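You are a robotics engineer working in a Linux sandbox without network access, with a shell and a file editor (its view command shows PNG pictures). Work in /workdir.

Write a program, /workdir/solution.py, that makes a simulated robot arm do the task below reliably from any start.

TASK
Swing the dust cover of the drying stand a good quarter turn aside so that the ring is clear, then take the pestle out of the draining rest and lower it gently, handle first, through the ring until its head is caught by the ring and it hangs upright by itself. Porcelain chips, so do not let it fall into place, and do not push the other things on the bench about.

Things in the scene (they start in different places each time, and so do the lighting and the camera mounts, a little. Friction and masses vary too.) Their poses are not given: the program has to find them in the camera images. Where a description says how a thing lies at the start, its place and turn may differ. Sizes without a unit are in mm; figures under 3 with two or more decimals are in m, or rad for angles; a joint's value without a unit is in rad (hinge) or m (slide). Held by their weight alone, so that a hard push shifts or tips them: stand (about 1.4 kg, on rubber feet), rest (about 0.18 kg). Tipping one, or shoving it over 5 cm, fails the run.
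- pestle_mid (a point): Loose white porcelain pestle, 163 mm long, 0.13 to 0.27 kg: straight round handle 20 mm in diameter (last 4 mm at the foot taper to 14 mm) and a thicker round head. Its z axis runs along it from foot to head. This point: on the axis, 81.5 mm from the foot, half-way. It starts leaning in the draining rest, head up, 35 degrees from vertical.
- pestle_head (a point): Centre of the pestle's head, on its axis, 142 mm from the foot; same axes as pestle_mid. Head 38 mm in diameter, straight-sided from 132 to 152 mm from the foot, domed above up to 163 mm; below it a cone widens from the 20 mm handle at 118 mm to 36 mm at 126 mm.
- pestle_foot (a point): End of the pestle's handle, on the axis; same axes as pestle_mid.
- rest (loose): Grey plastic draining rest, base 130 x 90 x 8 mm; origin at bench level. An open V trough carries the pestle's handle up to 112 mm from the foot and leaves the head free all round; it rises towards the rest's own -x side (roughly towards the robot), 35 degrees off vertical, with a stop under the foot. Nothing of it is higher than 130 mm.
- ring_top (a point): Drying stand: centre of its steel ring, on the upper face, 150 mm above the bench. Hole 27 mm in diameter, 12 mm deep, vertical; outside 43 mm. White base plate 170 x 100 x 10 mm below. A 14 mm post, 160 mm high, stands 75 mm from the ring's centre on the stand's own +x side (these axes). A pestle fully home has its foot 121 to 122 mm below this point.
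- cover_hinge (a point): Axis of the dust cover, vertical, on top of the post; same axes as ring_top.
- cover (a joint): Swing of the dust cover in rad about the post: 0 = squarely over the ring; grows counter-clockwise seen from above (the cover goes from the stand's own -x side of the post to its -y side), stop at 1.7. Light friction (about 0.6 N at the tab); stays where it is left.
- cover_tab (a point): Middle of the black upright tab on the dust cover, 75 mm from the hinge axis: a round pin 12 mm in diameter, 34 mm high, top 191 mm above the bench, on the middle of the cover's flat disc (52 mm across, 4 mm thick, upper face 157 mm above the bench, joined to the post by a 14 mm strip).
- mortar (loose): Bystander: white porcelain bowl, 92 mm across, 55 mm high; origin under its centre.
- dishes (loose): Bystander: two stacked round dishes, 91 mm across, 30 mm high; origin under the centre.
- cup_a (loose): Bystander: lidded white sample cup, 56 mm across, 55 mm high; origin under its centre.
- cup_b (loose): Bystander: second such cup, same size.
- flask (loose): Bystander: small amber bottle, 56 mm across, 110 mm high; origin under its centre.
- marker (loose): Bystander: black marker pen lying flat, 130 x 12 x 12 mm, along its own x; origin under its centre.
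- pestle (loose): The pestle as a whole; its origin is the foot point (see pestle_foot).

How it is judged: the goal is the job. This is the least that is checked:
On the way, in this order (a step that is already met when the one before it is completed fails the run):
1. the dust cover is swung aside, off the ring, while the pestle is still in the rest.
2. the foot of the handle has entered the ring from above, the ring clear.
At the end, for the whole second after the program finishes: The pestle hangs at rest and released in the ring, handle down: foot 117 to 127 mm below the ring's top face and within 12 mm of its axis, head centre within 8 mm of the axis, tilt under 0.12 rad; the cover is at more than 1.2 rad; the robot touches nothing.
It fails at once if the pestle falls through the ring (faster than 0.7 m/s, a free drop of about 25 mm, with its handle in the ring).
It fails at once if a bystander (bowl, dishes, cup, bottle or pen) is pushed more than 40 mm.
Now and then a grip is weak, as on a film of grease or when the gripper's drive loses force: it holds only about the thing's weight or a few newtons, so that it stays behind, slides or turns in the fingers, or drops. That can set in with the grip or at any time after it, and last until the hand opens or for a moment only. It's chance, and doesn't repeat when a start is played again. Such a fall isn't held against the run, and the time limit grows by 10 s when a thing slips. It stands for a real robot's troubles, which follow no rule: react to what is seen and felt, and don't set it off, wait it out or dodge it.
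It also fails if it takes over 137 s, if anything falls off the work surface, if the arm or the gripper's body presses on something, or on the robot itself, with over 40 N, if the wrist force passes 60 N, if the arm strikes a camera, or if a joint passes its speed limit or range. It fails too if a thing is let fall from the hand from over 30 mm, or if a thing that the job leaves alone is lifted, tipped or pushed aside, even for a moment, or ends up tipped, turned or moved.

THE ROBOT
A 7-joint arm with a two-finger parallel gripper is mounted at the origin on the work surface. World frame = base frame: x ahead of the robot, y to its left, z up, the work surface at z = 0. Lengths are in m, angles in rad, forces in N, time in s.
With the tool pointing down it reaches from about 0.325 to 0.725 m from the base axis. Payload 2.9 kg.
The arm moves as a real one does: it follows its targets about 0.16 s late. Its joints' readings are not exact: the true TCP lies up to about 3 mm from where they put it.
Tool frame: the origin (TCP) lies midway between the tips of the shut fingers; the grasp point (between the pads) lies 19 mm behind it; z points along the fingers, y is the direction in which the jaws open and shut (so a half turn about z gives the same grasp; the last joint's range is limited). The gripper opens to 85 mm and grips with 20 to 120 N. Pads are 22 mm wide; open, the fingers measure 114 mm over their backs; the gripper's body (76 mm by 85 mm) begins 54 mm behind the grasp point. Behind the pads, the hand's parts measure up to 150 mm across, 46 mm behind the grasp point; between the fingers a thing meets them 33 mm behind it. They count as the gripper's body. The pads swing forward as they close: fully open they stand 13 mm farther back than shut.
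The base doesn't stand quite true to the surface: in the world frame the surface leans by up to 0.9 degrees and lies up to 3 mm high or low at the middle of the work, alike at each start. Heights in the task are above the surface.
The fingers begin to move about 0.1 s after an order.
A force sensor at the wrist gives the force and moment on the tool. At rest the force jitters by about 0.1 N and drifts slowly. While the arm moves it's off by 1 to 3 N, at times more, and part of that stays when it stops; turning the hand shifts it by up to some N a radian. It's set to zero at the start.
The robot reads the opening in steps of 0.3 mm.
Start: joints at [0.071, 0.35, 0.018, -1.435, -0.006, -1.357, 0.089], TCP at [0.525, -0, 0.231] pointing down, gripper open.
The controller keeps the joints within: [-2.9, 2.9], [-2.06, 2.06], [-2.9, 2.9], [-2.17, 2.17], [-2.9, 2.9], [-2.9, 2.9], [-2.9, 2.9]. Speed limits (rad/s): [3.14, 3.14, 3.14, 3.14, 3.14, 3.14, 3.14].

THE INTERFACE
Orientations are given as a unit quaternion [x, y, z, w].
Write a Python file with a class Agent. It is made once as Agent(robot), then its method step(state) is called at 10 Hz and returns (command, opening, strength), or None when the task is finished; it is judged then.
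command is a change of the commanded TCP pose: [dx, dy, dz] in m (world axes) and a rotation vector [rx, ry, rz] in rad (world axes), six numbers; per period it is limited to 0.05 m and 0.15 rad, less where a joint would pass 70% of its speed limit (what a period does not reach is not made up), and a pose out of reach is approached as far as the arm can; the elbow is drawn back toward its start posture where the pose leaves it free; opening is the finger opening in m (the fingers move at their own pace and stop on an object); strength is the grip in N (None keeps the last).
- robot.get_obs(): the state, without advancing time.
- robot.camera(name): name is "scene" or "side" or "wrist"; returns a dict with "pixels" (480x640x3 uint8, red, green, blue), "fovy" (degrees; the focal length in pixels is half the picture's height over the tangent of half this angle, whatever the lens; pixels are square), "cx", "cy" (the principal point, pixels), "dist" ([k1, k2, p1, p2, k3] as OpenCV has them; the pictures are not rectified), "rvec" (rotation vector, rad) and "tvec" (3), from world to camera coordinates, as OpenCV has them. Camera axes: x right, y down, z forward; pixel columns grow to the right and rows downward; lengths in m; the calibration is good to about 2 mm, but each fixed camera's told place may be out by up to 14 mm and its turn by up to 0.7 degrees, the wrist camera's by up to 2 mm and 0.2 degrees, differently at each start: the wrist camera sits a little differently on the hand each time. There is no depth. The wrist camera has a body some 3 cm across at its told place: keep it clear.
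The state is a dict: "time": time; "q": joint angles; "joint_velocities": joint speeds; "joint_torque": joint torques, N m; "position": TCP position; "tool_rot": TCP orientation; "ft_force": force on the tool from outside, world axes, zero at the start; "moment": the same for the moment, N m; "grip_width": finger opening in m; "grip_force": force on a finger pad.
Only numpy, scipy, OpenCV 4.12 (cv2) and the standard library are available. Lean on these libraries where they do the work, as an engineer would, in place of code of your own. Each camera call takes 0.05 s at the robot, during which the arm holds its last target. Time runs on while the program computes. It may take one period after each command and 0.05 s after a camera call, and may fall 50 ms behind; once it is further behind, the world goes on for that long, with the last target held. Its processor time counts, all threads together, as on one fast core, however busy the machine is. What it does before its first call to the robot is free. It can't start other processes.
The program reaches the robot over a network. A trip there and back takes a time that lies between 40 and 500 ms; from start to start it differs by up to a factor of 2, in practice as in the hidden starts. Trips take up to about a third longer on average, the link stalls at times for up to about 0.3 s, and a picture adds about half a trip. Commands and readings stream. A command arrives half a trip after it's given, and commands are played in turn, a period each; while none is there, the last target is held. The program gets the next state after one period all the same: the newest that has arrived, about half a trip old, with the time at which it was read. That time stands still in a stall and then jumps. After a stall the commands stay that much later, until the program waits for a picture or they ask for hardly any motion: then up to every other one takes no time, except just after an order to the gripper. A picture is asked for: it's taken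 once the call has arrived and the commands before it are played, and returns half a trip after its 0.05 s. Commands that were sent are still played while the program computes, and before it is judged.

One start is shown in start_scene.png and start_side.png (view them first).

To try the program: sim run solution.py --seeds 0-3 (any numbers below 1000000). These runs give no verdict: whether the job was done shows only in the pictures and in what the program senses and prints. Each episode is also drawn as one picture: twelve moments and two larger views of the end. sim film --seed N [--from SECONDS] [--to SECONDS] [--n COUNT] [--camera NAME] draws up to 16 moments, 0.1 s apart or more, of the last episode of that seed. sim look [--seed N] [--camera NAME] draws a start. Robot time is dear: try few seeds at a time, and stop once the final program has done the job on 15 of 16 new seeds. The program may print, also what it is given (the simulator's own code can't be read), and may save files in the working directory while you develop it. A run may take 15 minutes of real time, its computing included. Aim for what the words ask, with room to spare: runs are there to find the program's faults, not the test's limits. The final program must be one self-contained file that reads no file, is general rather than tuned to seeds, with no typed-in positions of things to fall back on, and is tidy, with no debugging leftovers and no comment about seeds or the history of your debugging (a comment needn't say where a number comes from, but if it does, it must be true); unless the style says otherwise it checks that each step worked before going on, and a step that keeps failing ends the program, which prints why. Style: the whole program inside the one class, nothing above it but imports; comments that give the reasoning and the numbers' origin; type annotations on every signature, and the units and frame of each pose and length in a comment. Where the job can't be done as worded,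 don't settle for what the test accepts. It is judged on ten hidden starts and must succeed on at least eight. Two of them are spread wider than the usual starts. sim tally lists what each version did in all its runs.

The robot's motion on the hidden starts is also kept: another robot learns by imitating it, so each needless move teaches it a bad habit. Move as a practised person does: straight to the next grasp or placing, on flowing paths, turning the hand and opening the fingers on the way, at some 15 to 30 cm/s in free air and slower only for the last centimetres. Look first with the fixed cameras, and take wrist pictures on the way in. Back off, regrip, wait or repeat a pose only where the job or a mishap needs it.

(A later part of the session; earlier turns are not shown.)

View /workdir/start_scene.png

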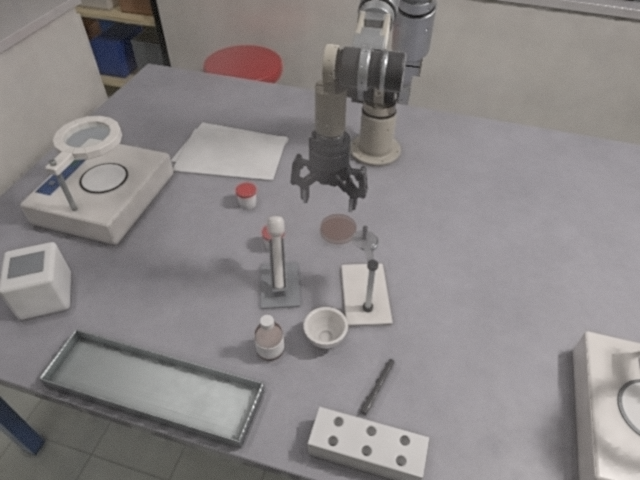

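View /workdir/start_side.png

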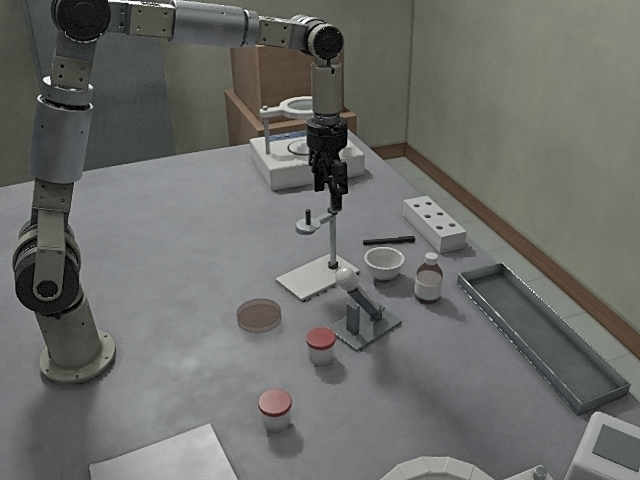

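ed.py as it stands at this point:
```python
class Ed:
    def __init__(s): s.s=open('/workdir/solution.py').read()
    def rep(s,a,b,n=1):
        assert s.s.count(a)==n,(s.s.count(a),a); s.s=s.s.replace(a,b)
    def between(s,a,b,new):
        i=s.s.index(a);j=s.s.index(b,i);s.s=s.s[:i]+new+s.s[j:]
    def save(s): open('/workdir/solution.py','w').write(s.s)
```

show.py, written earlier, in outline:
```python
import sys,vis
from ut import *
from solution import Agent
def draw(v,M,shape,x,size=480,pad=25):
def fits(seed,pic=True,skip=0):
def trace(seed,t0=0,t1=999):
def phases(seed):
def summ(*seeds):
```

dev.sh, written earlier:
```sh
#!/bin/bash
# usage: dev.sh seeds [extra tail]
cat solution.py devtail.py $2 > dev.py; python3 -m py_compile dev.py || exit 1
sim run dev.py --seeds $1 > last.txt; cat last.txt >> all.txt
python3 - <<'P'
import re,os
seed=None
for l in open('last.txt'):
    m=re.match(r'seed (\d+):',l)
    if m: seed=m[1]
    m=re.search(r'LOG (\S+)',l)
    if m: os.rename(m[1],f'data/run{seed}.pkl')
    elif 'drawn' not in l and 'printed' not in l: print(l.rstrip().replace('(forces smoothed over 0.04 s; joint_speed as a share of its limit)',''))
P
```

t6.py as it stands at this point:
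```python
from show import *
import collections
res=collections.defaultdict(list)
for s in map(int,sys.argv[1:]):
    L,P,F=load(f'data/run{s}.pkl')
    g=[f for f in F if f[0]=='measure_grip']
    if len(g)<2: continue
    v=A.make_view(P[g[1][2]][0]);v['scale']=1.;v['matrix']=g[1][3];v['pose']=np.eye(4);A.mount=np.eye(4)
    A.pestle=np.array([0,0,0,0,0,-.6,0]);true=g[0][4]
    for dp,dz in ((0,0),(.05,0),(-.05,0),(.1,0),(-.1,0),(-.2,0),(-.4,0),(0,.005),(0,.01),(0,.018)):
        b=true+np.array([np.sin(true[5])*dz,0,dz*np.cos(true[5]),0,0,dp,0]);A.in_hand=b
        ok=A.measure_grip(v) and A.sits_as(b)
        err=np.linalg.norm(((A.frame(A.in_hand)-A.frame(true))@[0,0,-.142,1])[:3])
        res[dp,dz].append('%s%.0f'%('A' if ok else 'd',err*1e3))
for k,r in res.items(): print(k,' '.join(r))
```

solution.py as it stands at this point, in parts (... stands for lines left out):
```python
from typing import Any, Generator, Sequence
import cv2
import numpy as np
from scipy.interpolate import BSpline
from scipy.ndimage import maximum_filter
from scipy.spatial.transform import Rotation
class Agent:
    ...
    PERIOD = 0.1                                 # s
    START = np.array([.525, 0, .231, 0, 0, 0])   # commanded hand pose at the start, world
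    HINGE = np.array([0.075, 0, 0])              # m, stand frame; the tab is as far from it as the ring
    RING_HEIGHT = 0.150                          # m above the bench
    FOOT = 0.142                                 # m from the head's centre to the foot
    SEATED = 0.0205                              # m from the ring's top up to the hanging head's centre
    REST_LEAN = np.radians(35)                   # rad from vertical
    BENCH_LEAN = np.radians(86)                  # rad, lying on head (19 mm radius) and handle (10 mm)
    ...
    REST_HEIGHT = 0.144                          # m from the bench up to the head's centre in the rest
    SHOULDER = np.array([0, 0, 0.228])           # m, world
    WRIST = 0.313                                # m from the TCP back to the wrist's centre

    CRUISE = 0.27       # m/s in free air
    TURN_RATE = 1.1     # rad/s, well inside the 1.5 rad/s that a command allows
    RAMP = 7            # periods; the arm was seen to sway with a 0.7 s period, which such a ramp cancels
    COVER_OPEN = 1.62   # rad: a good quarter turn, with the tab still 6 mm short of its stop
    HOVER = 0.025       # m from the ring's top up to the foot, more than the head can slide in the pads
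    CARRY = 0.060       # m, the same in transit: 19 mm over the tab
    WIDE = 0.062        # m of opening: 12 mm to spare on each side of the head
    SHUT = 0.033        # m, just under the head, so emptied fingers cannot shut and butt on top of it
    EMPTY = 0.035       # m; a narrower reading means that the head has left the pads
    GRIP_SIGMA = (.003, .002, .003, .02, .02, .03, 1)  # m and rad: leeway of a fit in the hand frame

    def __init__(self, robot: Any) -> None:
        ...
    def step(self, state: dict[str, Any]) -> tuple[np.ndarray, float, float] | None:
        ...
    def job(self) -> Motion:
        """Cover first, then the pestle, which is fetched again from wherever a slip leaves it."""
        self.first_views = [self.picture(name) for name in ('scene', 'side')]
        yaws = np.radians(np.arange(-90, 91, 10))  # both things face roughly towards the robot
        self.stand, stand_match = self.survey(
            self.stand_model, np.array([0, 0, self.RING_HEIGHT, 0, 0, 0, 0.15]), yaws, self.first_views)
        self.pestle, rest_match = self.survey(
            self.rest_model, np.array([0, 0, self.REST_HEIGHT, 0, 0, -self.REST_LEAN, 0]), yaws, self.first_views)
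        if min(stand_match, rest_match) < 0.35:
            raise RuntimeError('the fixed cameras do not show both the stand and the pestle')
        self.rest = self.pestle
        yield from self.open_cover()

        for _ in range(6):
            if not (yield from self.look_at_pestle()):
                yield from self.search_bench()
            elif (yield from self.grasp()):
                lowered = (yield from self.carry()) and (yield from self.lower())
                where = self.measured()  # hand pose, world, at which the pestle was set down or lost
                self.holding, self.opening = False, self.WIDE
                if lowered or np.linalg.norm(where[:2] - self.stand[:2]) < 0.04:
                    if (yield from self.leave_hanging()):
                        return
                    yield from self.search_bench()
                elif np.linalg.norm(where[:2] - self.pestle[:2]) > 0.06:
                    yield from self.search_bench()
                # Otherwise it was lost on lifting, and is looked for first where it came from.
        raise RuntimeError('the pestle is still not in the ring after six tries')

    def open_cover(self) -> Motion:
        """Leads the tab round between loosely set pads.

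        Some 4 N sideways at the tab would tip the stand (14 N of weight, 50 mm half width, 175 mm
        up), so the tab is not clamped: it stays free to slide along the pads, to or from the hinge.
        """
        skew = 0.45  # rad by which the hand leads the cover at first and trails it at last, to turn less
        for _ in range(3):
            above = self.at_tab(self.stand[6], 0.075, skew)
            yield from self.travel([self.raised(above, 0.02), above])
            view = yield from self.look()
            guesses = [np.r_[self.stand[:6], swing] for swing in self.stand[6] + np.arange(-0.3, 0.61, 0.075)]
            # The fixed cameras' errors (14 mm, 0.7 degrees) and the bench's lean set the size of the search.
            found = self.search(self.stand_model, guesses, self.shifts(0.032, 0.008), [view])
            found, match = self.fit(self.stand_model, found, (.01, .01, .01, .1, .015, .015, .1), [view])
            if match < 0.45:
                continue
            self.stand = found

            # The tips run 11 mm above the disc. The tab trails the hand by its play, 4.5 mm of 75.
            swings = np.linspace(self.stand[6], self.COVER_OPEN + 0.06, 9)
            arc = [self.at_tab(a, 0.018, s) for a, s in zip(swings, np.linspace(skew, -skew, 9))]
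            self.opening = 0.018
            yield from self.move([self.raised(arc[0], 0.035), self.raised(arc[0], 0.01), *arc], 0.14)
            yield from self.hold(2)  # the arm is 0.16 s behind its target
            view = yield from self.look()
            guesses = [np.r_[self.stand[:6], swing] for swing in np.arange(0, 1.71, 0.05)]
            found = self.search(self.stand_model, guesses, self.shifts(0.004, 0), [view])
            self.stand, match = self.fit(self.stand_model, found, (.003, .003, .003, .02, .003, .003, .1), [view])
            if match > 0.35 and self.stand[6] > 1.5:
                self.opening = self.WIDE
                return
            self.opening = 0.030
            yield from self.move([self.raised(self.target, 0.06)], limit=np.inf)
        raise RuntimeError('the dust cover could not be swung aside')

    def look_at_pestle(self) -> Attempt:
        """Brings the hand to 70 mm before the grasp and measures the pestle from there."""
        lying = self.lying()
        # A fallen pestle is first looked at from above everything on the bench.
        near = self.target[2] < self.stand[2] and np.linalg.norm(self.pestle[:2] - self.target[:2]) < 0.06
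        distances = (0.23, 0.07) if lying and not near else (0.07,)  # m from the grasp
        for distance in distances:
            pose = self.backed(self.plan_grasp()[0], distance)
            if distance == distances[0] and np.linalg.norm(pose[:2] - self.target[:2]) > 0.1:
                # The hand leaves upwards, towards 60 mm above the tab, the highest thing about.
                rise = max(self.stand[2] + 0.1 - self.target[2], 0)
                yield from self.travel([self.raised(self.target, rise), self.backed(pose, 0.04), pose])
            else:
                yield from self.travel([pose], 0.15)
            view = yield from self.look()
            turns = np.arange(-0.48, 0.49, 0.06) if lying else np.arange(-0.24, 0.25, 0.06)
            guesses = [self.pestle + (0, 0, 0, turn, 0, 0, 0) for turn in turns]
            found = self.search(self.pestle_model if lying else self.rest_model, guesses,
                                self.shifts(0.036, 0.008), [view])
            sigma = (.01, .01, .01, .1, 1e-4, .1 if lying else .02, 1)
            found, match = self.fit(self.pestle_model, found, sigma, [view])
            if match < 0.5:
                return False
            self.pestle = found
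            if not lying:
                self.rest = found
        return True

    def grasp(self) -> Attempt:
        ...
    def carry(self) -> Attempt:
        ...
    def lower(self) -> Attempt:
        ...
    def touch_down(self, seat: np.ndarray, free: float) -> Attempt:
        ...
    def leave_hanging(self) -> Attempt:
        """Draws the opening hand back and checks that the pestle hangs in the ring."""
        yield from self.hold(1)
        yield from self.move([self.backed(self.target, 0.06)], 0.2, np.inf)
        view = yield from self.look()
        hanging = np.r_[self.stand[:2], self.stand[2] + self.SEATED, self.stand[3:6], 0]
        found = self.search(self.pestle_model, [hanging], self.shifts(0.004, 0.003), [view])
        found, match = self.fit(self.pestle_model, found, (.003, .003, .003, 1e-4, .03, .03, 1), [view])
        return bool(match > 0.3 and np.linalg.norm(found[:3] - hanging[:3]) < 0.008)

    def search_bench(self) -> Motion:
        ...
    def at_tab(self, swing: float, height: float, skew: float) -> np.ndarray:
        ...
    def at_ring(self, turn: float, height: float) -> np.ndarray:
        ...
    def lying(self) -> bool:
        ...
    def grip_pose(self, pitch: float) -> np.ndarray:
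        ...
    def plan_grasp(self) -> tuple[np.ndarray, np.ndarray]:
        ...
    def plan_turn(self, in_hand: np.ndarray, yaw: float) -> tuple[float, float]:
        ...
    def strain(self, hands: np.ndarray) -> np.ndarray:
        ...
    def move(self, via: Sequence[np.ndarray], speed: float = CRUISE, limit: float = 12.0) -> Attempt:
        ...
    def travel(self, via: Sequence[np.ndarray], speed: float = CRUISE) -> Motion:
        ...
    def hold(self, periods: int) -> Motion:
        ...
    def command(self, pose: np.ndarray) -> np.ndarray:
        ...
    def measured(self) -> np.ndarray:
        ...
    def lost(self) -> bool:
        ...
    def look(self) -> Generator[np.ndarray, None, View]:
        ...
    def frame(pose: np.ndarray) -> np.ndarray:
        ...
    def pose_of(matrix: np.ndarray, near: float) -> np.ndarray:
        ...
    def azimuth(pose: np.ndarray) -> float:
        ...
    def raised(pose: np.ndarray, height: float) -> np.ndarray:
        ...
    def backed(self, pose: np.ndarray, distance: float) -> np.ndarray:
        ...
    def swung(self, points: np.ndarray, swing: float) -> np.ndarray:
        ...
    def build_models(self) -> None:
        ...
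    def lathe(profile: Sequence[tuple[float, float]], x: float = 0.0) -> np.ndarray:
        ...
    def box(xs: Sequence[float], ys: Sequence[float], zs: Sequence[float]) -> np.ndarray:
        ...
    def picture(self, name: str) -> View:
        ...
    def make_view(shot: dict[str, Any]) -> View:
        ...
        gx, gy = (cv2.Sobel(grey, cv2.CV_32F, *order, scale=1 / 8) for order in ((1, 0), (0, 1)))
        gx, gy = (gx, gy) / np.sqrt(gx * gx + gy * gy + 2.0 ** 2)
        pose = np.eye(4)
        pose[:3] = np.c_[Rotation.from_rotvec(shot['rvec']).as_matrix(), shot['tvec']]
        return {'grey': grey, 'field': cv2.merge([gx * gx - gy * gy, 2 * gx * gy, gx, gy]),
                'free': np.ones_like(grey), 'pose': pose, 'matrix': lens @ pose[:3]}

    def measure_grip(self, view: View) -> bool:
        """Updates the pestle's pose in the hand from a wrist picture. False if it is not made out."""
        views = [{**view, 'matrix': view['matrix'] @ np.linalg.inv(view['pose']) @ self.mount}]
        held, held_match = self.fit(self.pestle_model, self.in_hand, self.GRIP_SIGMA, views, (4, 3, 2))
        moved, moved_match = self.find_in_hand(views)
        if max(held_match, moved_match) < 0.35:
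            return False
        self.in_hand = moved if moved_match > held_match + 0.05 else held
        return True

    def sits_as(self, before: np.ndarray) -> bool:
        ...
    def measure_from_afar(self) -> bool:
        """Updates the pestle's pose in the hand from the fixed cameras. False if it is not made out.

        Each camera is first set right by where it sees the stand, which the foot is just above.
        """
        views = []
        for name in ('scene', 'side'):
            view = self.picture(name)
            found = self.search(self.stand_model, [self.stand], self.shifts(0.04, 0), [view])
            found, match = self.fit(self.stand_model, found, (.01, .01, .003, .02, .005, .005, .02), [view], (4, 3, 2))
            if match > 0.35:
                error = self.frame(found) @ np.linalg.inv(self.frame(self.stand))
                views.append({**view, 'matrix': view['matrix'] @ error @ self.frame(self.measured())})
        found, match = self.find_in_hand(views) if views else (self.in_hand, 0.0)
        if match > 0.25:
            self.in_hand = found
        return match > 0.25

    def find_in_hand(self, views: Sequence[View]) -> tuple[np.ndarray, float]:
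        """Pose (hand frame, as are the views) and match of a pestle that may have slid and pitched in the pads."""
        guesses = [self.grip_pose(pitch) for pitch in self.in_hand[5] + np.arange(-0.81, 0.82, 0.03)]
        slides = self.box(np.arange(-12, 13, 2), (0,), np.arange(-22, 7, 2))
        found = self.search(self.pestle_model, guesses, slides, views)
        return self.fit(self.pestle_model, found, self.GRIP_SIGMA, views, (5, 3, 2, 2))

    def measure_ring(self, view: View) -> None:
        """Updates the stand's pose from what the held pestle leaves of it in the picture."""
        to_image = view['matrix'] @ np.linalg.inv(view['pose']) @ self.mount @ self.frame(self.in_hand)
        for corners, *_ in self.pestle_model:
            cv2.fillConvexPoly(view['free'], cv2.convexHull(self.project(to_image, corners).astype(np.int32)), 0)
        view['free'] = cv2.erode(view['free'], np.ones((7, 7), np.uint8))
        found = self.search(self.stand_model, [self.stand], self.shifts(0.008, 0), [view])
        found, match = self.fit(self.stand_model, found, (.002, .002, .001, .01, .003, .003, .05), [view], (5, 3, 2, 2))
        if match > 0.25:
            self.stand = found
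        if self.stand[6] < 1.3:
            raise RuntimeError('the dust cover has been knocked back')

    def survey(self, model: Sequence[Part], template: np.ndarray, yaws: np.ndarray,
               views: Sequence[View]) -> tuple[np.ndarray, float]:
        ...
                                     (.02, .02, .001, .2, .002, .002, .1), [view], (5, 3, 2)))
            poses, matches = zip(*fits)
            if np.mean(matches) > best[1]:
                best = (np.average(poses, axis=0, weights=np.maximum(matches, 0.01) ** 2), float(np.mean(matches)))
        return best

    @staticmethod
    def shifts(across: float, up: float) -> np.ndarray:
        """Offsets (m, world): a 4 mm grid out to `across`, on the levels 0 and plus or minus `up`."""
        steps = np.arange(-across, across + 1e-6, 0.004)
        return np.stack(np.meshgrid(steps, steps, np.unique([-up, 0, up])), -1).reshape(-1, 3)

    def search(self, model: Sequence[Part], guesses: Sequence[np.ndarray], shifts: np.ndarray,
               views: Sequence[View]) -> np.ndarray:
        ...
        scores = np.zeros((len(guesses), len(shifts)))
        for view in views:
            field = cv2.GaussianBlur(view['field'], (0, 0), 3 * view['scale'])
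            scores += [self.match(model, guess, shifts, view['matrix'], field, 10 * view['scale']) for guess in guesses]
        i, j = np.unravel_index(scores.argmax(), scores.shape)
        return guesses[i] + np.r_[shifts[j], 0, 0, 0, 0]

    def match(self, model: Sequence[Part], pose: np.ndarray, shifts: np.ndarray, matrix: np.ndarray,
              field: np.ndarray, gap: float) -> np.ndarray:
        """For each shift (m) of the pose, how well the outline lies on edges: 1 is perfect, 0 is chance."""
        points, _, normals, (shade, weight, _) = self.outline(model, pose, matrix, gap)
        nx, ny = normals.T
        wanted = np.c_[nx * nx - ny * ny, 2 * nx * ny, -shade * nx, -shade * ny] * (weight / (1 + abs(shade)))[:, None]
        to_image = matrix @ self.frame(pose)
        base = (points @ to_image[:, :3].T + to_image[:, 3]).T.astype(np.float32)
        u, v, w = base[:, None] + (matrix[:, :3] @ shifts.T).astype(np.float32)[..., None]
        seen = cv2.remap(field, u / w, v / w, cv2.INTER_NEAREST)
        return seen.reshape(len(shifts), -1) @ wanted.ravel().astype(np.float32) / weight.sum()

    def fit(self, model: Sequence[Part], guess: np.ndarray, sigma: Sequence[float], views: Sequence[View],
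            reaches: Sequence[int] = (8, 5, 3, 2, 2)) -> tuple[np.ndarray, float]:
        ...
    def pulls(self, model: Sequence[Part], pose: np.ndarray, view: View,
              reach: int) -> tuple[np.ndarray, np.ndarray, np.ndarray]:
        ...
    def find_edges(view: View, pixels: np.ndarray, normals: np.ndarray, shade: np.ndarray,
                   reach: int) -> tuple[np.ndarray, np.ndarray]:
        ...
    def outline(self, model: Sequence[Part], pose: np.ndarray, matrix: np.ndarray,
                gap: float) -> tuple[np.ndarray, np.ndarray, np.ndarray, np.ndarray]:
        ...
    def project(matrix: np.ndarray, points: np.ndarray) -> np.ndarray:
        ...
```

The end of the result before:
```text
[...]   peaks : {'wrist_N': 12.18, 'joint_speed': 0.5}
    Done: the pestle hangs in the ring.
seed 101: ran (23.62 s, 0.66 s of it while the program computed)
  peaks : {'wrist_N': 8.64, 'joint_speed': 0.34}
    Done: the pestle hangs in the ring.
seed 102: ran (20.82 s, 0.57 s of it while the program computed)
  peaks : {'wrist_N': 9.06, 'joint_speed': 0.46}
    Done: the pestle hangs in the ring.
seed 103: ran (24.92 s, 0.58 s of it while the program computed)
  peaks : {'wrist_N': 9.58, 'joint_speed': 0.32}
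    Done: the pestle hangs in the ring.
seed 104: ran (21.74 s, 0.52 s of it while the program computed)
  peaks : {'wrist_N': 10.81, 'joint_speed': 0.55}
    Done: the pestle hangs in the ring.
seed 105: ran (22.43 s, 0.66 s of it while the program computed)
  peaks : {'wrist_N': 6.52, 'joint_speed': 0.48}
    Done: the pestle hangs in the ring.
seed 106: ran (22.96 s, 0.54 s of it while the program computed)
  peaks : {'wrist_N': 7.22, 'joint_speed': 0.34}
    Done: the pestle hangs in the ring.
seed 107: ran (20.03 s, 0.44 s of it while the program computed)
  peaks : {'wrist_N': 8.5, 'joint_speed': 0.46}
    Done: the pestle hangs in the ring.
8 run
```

```bash
cd /workdir; sim run solution.py --seeds 108-115 | grep -v -e drawn -e printed | sed 's/(forces.*limit)//' | tee -a final.txt; python3 - <<'E'
import cv2,glob,numpy as np,vis
ims=[]
for s in range(100,116):
    im=cv2.imread(sorted(glob.glob(f'pics/film_*_{s}.png'))[-1]);im=cv2.resize(im[675:],(640,240),interpolation=cv2.INTER_AREA);cv2.putText(im,str(s),(280,30),0,.8,(0,255,255),2);ims.append(im)
vis.mosaic(ims,3)
E
```

View /workdir/m.png

```text
seed 108: ran (23.37 s, 0.53 s of it while the program computed)
  peaks : {'wrist_N': 5.66, 'joint_speed': 0.28}
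    Done: the pestle hangs in the ring.
seed 109: ran (22.96 s, 0.54 s of it while the program computed)
  peaks : {'wrist_N': 6.19, 'joint_speed': 0.33}
    Done: the pestle hangs in the ring.
seed 110: ran (21.6 s, 0.58 s of it while the program computed)
  peaks : {'wrist_N': 8.28, 'joint_speed': 0.32}
    Done: the pestle hangs in the ring.
seed 111: ran (20.94 s, 0.57 s of it while the program computed)
  peaks : {'wrist_N': 4.77, 'joint_speed': 0.46}
    Done: the pestle hangs in the ring.
seed 112: ran (24.06 s, 0.52 s of it while the program computed)
  peaks : {'wrist_N': 12.3, 'joint_speed': 0.44}
    Done: the pestle hangs in the ring.
seed 113: ran (16.03 s, 0.57 s of it while the program computed)
  peaks : {'wrist_N': 5.25, 'joint_speed': 0.32}
    Stopped: the dust cover could not be swung aside.
seed 114: ran (20.44 s, 0.44 s of it while the program computed)
  peaks : {'wrist_N': 9.2, 'joint_speed': 0.31}
    Done: the pestle hangs in the ring.
seed 115: ran (21.26 s, 0.35 s of it while the program computed)
  peaks : {'wrist_N': 9.29, 'joint_speed': 0.37}
    Done: the pestle hangs in the ring.
8 run
```

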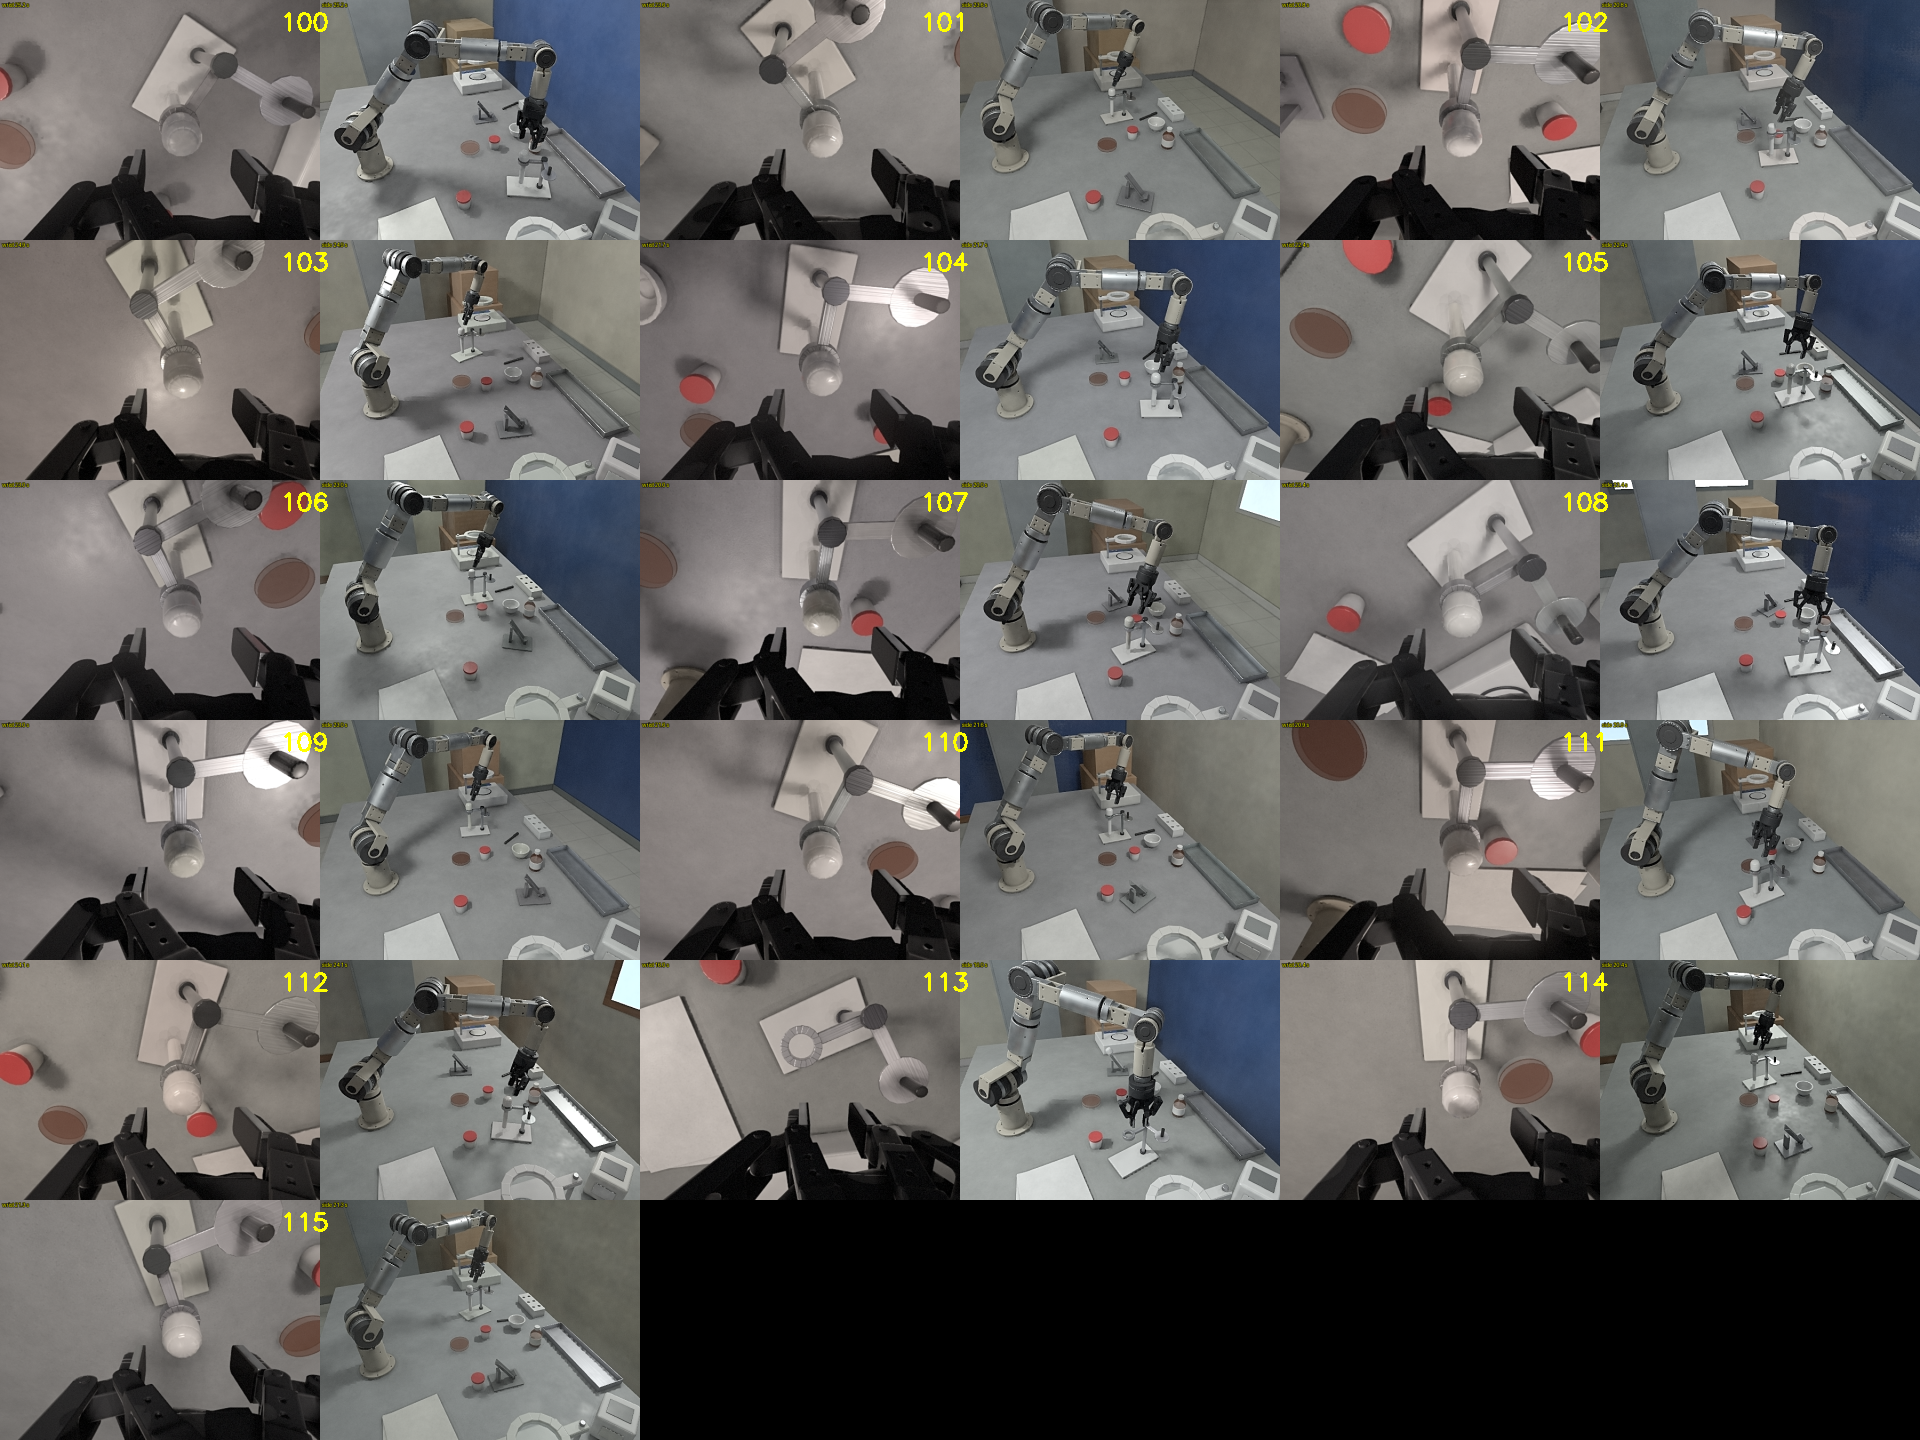

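```bash
cd /workdir; ./dev.sh 113; python3 show.py fits 113 1 2; python3 show.py trace 113 3.8 6.6
```

View /workdir/m.png

```text
seed 113: ran (20.04 s, 0.49 s of it while the program computed)
  peaks : {'wrist_N': 5.3, 'joint_speed': 0.42}
    Stopped: the dust cover could not be swung aside.
1 run
  3.8 open_cover      0.86 [ 385.  -323.2  141.8] [ 0.089  0.016 -0.005  0.036] d [-1.9 -1.1 -0. ]
  6.6 open_cover      0.48 [ 381.7 -321.9  140.1] [ 0.087  0.02  -0.018  0.04 ] d [ 0.7  1.3 -1.7]
  9.4 open_cover      0.64 [ 385.1 -323.5  140. ] [ 0.089  0.019 -0.005  0.025] d [-0.6  2.5  7.9]
 12.0 open_cover      0.08 [ 390.9 -329.9  139.8] [ 0.123  0.018 -0.006  0.144] d [ 1.8 -2.5 -0.2]
 14.7 open_cover      0.66 [ 412.3 -338.2  140.3] [ 0.247  0.018 -0.006  0.03 ] d [ 1.4 -8.3  0.5]
 17.4 open_cover      0.27 [ 418.  -349.3  139.4] [ 0.352  0.017 -0.007 -0.106] d [ 1.7 -7.  -0.9]
3.88 open_cover/move              [ 380.6 -330.4  219.2] [0.62 0.   0.  ] [-2.5 -1.   6.5] [-0.6 -0.2  0.4] 30.0 0 
3.95 open_cover/move              [ 381.6 -329.5  213.7] [0.61 0.   0.  ] [-2.4 -1.2 11.7] [-0.7 -0.   0. ] 30.0 0 
4.08 open_cover/move              [ 382.8 -328.4  206.3] [0.6 0.  0. ] [-1.3 -0.3 18.9] [-0.6 -0.3  0.1] 30.0 0 
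4.13 open_cover/move              [ 384.1 -327.2  196.9] [0.58 0.   0.  ] [-2.3 -1.4 28.2] [-0.6 -0.   0.1] 30.0 0 
4.27 open_cover/move              [ 385.1 -326.2  185.6] [0.58 0.   0.  ] [-3.5 -3.8 39.1] [-0.4 -0.3  0. ] 20.5 0 
4.38 open_cover/move              [ 385.2 -326.2  172.3] [0.57 0.   0.  ] [-2.  -5.2 51.5] [-0.1 -0.4  0.9] 18.1 0 
4.44 open_cover/move              [ 385.9 -329.1  160.3] [0.59 0.   0.  ] [-2.6 -1.9 60.7] [-0.5 -0.4  0.2] 18.1 0 
4.58 open_cover/move              [ 389.3 -341.9  159.5] [0.67 0.   0.  ] [-6.2 11.9 52.9] [-0.7 -0.5  0.3] 18.1 0 
4.64 open_cover/move              [ 394.9 -354.   159.3] [0.75 0.   0.  ] [-11.9  24.3  47.7] [-0.9 -0.3  0. ] 18.1 0 
4.77 open_cover/move              [ 402.5 -364.9  159.1] [0.83 0.   0.  ] [-18.6  36.4  35.7] [-0.  -0.6  0. ] 18.1 0 
4.84 open_cover/move              [ 411.9 -374.2  159. ] [0.92 0.   0.  ] [-27.5  46.5  27.1] [0.3 0.  0.3] 18.1 0 
4.96 open_cover/move              [ 422.8 -381.8  158.9] [1. 0. 0.] [-37.3  54.3  13.2] [-0.1  0.5 -1.1] 18.1 0 
5.08 open_cover/move              [ 434.9 -387.3  158.9] [1.08 0.   0.  ] [-48.2  55.9   2.8] [-2.   1.8  0.3] 18.1 0 
5.17 open_cover/move              [ 445.9 -390.2  158.9] [1.15 0.   0.  ] [-55.8  49.1  -1.1] [-2.6  1.3  1.7] 18.1 1 
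5.28 open_cover/move              [ 455.4 -391.3  158.9] [1.2 0.  0. ] [-58.9  36.9  -2.2] [-1.7  0.9  1.1] 18.1 1 
5.34 open_cover/move              [ 463.  -391.2  158.9] [1.25 0.   0.  ] [-62.5  30.   -2.5] [-1.5  0.3  1.1] 18.1 1 
5.48 open_cover/move              [ 468.6 -390.9  159. ] [1.28 0.   0.  ] [-56.1  15.6  -3. ] [-1.3  0.5  1.3] 18.1 0 
5.56 open_cover/move              [ 472.4 -390.6  159. ] [1.31 0.   0.  ] [-52.1   9.4  -3.2] [-2.  -0.2  0.1] 18.1 1 
5.67 open_cover/move              [ 474.3 -390.4  159. ] [1.32 0.   0.  ] [-41.3   3.1  -3.5] [-1.3 -0.   0.1] 18.1 0 
5.76 open_cover/hold              [ 474.3 -390.4  159. ] [1.32 0.   0.  ] [-32.6   0.7  -3.6] [-1.2 -0.4 -0.5] 18.1 0 
5.87 open_cover/hold              [ 474.3 -390.4  159. ] [1.32 0.   0.  ] [-22.7  -0.6  -3.7] [-1.2 -0.9  0.3] 18.1 0 
5.96 open_cover/move              [ 474.3 -390.4  161.9] [1.32 0.   0.  ] [-15.9  -0.9  -6.5] [-1.  -0.6  0.6] 18.1 0 0.06
```

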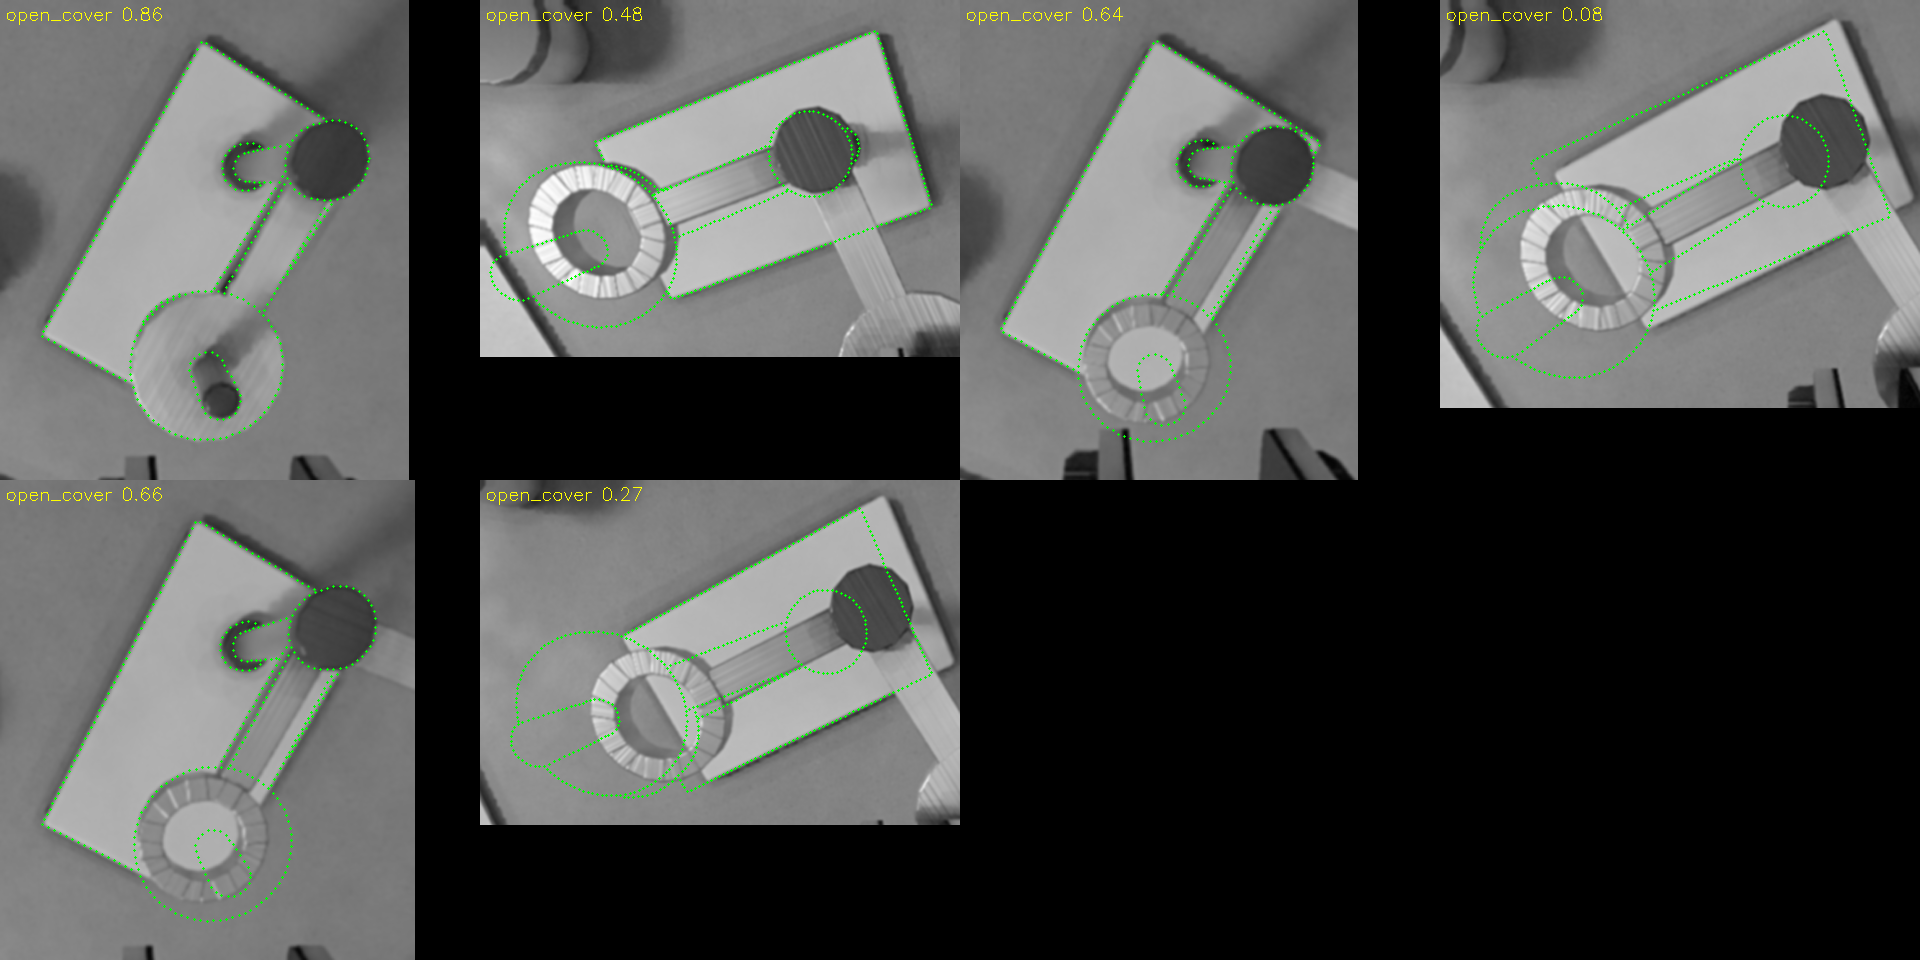

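```bash
cd /workdir; cp solution.py v1.py; python3 - <<'E'
from ed import Ed
e=Ed()
e.between("            guesses = [np.r_[self.stand[:6], swing] for swing in self.stand[6] +","            # The tips run",'''            # The fixed cameras' errors (14 mm, 0.7 degrees) and the bench's lean set the size of the search.
            if not self.measure_cover(view, self.shifts(0.032, 0.008, 0.004), (.01, .01, .01, .1, .015, .015, .1)):
                continue
            if self.stand[6] > self.COVER_ASIDE:
                break

''')
e.between("            guesses = [np.r_[self.stand[:6], swing] for swing in np.arange(0, 1.71","    def look_at_pestle",'''            seen = self.measure_cover(view, self.shifts(0.004, 0.002, 0.002), (.003, .003, .003, .02, .003, .003, .1))
            if seen and self.stand[6] > self.COVER_ASIDE:
                break
            self.opening = 0.030
            yield from self.move([self.raised(self.target, 0.06)], limit=np.inf)
        else:
            raise RuntimeError('the dust cover could not be swung aside')
        self.opening = self.WIDE

''')
e.rep("""    HOVER = 0.025 ""","""    COVER_ASIDE = 1.5   # rad; the least that is accepted, allowing for the error of the picture
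    HOVER = 0.025 """)
e.between("            found = self.search(self.pestle_model if lying","            if match < 0.5",'''            sigma = (.01, .01, .01, .1, 1e-4, .1 if lying else .02, 1)
            # The rest helps to find the pestle, but its shadows would bend the final fit.
            found, _ = self.locate(self.pestle_model if lying else self.rest_model, guesses,
                                   self.shifts(0.036, 0.008, 0.004), sigma, [view])
            found, match = self.fit(self.pestle_model, found, sigma, [view])
''')
e.between("        found = self.search(self.pestle_model, [hanging]","        return bool(match > 0.3 and",'''        found, match = self.locate(self.pestle_model, [hanging], self.shifts(0.004, 0.003, 0.002),
                                   (.003, .003, .003, 1e-4, .03, .03, 1), [view])
''')
e.rep("    def measure_grip(",'''    def measure_cover(self, view: View, shifts: np.ndarray, sigma: Sequence[float]) -> bool:
        """Updates the stand's pose (world), whatever its cover's swing. False if it is not made out."""
        guesses = [np.r_[self.stand[:6], swing] for swing in np.arange(0, 1.71, 0.06)]
        found, match = self.locate(self.stand_model, guesses, shifts, sigma, [view])
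        if match > 0.5:
            self.stand = found
        return match > 0.5

    def measure_grip(''')
e.between("            found = self.search(self.stand_model, [self.stand], self.shifts(0.04","            if match > 0.35",'''            found, match = self.locate(self.stand_model, [self.stand], self.shifts(0.04, 0, 0.004),
                                       (.01, .01, .003, .02, .005, .005, .02), [view], (4, 3, 2))
''')
e.between("        found = self.search(self.pestle_model, guesses, slides","    def measure_ring",'''        return self.locate(self.pestle_model, guesses, slides, self.GRIP_SIGMA, views, (5, 3, 2, 2))

''')
e.between("        found = self.search(self.stand_model, [self.stand], self.shifts(0.008","        if match > 0.25:\n            self.stand",'''        found, match = self.locate(self.stand_model, [self.stand], self.shifts(0.008, 0, 0.002),
                                   (.002, .002, .001, .01, .003, .003, .05), [view], (5, 3, 2, 2))
''')
e.between("    def shifts(","    def match(",'''    def shifts(across: float, up: float, step: float) -> np.ndarray:
        """Offsets (m, world): a grid of `step` out to `across`, on the levels 0 and plus or minus `up`."""
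        steps = np.arange(-across, across + 1e-6, step)
        return np.stack(np.meshgrid(steps, steps, np.unique([-up, 0, up])), -1).reshape(-1, 3)

    def locate(self, model: Sequence[Part], guesses: Sequence[np.ndarray], shifts: np.ndarray,
               sigma: Sequence[float], views: Sequence[View],
               reaches: Sequence[int] = (8, 5, 3, 2, 2)) -> tuple[np.ndarray, float]:
        """Best pose and match from a row of guessed poses, each tried at every shift (m, in their frame).

        Blurred edges can make one round part pass for another, so the three best peaks along the
        row are all fitted (see fit for sigma and reaches), and the sharp edges decide.
        """
        scores = np.zeros((len(guesses), len(shifts)))
        for view in views:
            field = cv2.GaussianBlur(view['field'], (0, 0), 3 * view['scale'])
            scores += [self.match(model, guess, shifts, view['matrix'], field, 10 * view['scale']) for guess in guesses]
        best = scores.max(axis=1)
        peaks = [i for i in np.argsort(-best) if best[i] == best[max(i - 2, 0):i + 3].max()][:3]
        fits = [self.fit(model, guesses[i] + np.r_[shifts[scores[i].argmax()], 0, 0, 0, 0], sigma, views, reaches)
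                for i in peaks]
        return fits[np.argmax([match for _, match in fits])]

''')
e.save()
E
grep -n "self.search(" solution.py; awk 'length>120{print FNR}' solution.py
cat > t8.py <<'E'
from show import *
import time,glob
class B(Agent):
    def fit(s,*a):
        r=super().fit(*a);s.all.append(r);return r
B=B(None);T=[]
for s in list(range(22))+[113]:
    L,P,F=load(f'data/run{s}.pkl');sv=[f for f in F if f[0]=='survey'];oc=[f for f in F if f[0]=='open_cover'];lp=[f for f in F if f[0]=='look_at_pestle']
    def V(f): v=A.make_view(P[f[2]][0]);v['scale']=1.;return v
    B.stand=sv[0][4];o='%3d'%s
    for f,a in ((oc[0],(B.shifts(.032,.008,.004),(.01,.01,.01,.1,.015,.015,.1))),(oc[1],(B.shifts(.004,.002,.002),(.003,.003,.003,.02,.003,.003,.1)))):
        B.all=[];v=V(f);t=time.process_time();B.measure_cover(v,*a);T.append(time.process_time()-t)
        o+=' | '+' '.join('%5.2f:%.2f'%(x[6],q) for x,q in B.all)+' d%.1f'%(1e3*np.linalg.norm(B.stand[:3]-oc[0][4][:3]))
    if lp:
        v=V(lp[0]);B.all=[];sg=(.01,.01,.01,.1,1e-4,.02,1)
        x,q=B.locate(B.rest_model,[sv[1][4]+(0,0,0,t,0,0,0) for t in np.arange(-.24,.25,.06)],B.shifts(.036,.008,.004),sg,[v]);x,q=B.fit(B.pestle_model,x,sg,[v])
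        o+=' | pestle %.2f (%.2f) d%.1f'%(q,lp[0][5],1e3*np.linalg.norm(x[:3]-lp[0][4][:3]))
    print(o)
print(max(T))
E
OPENBLAS_NUM_THREADS=1 python3 t8.py; python3 t6.py 0 1 6 7 8 9 11 12 16 17 18 19 20 21 | sed -n '1p;3p;5,6p;8,9p'
```

```text
  0 |  0.01:0.82  1.01:0.42 d0.0 |  1.51:0.73  1.32:0.61  0.06:0.54 d1.2 | pestle 0.82 (0.81) d0.1
  1 |  0.23:0.82  0.91:0.44  1.70:0.44 d0.0 |  1.51:0.73  0.07:0.54  0.82:0.61 d0.8 | pestle 0.84 (0.84) d0.1
  2 |  0.20:0.85  0.84:0.52  1.70:0.47 d0.0 |  1.61:0.74  1.37:0.65  0.07:0.58 d1.4 | pestle 0.90 (0.90) d0.1
  3 |  0.18:0.86  0.62:0.45  0.88:0.46 d0.0 |  1.59:0.71  1.18:0.59  0.75:0.58 d2.5 | pestle 0.79 (0.80) d0.1
  4 |  0.23:0.85  0.94:0.48  1.56:0.48 d0.0 |  1.61:0.74  0.07:0.58  1.21:0.60 d0.9 | pestle 0.85 (0.86) d0.3
  5 |  0.29:0.80  1.73:0.45  1.01:0.43 d0.0 |  1.59:0.72  0.06:0.55  1.36:0.57 d1.9 | pestle 0.89 (0.89) d0.4
  6 |  0.29:0.80  1.35:0.44 d0.0 |  1.61:0.77  0.76:0.61  0.07:0.58 d0.5 | pestle 0.77 (0.78) d0.3
  7 |  0.13:0.85  0.82:0.43  1.20:0.43 d0.0 |  1.59:0.72  0.76:0.61  0.07:0.55 d1.4 | pestle 0.78 (0.79) d0.3
  8 |  0.06:0.91  0.85:0.47  0.75:0.49 d0.0 |  1.59:0.76  1.39:0.64  0.07:0.58 d0.5 | pestle 0.79 (0.80) d0.0
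  9 |  0.25:0.76  0.95:0.45  1.47:0.44 d0.0 |  1.60:0.68  1.37:0.60  0.06:0.54 d1.6 | pestle 0.78 (0.78) d0.2
 10 |  0.22:0.88  0.91:0.48  1.57:0.46 d0.0 |  1.59:0.75  1.36:0.61  0.05:0.56 d1.0 | pestle 0.84 (0.84) d0.0
 11 |  0.08:0.87  0.91:0.44  1.50:0.45 d0.0 |  1.60:0.71  1.42:0.59  1.02:0.56 d1.7 | pestle 0.86 (0.86) d0.0
 12 |  0.08:0.80  1.04:0.42  1.62:0.42 d0.0 |  1.58:0.75  1.19:0.61  0.98:0.61 d1.6 | pestle 0.85 (0.84) d0.1
 13 |  0.13:0.82  1.39:0.42  0.83:0.43 d0.1 |  1.60:0.68  0.06:0.55  1.36:0.59 d2.1 | pestle 0.80 (0.81) d0.2
 14 |  0.22:0.84  1.62:0.50  0.87:0.50 d0.0 |  1.61:0.74  1.38:0.64  0.82:0.60 d1.4 | pestle 0.83 (0.84) d0.3
 15 |  0.28:0.77  1.37:0.43  1.20:0.42 d0.0 |  1.60:0.73  0.07:0.55  0.77:0.58 d1.7 | pestle 0.80 (0.80) d0.1
 16 |  0.21:0.84  0.70:0.39  1.17:0.48 d0.0 |  1.55:0.73  0.06:0.56  1.32:0.59 d1.7 | pestle 0.84 (0.82) d0.6
 17 |  0.30:0.81  0.03:0.58  1.52:0.48 d0.0 |  1.64:0.71  1.44:0.62  0.06:0.55 d1.5 | pestle 0.82 (0.82) d0.3
 18 |  0.27:0.85  0.02:0.58  0.98:0.47 d0.0 |  1.57:0.73  0.07:0.55  0.76:0.59 d2.5 | pestle 0.80 (0.79) d0.0
 19 |  0.19:0.85  0.97:0.47  1.71:0.46 d0.0 |  1.56:0.72  0.05:0.56  1.07:0.56 d2.1 | pestle 0.79 (0.79) d0.2
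 20 |  0.02:0.87  0.65:0.48  1.30:0.48 d0.0 |  1.59:0.76  1.37:0.64  0.07:0.57 d1.3 | pestle 0.87 (0.86) d0.8
 21 |  0.06:0.79  0.78:0.45  1.17:0.45 d0.0 |  1.62:0.70  1.40:0.60  0.75:0.58 d1.2 | pestle 0.79 (0.79) d0.1
113 |  0.04:0.86  1.31:0.36  0.70:0.37 d0.0 |  1.65:0.75  1.45:0.63  0.77:0.61 d2.7
0.0953223129999996
(0, 0) A0 A0 A1 A1 d14 A0 A2 A0 A1 A1 A1 d11 A2 A1
(-0.05, 0) A2 A2 d1 d2 A3 d2 A3 d0 d11 d1 A4 d11 d2 d3
(-0.1, 0) d0 d1 d1 d1 d14 d0 d6 d2 d11 d1 d1 d11 d2 d2
(-0.2, 0) d0 d1 d1 d1 d2 d0 d5 d2 d11 d1 d1 d11 d2 d2
(0, 0.005) d0 d1 d1 d1 d14 d0 d2 A2 d10 d1 d1 d11 A2 d2
(0, 0.01) d0 d1 d1 d1 d14 d0 d2 d2 d10 d1 d1 d11 d2 d2
```

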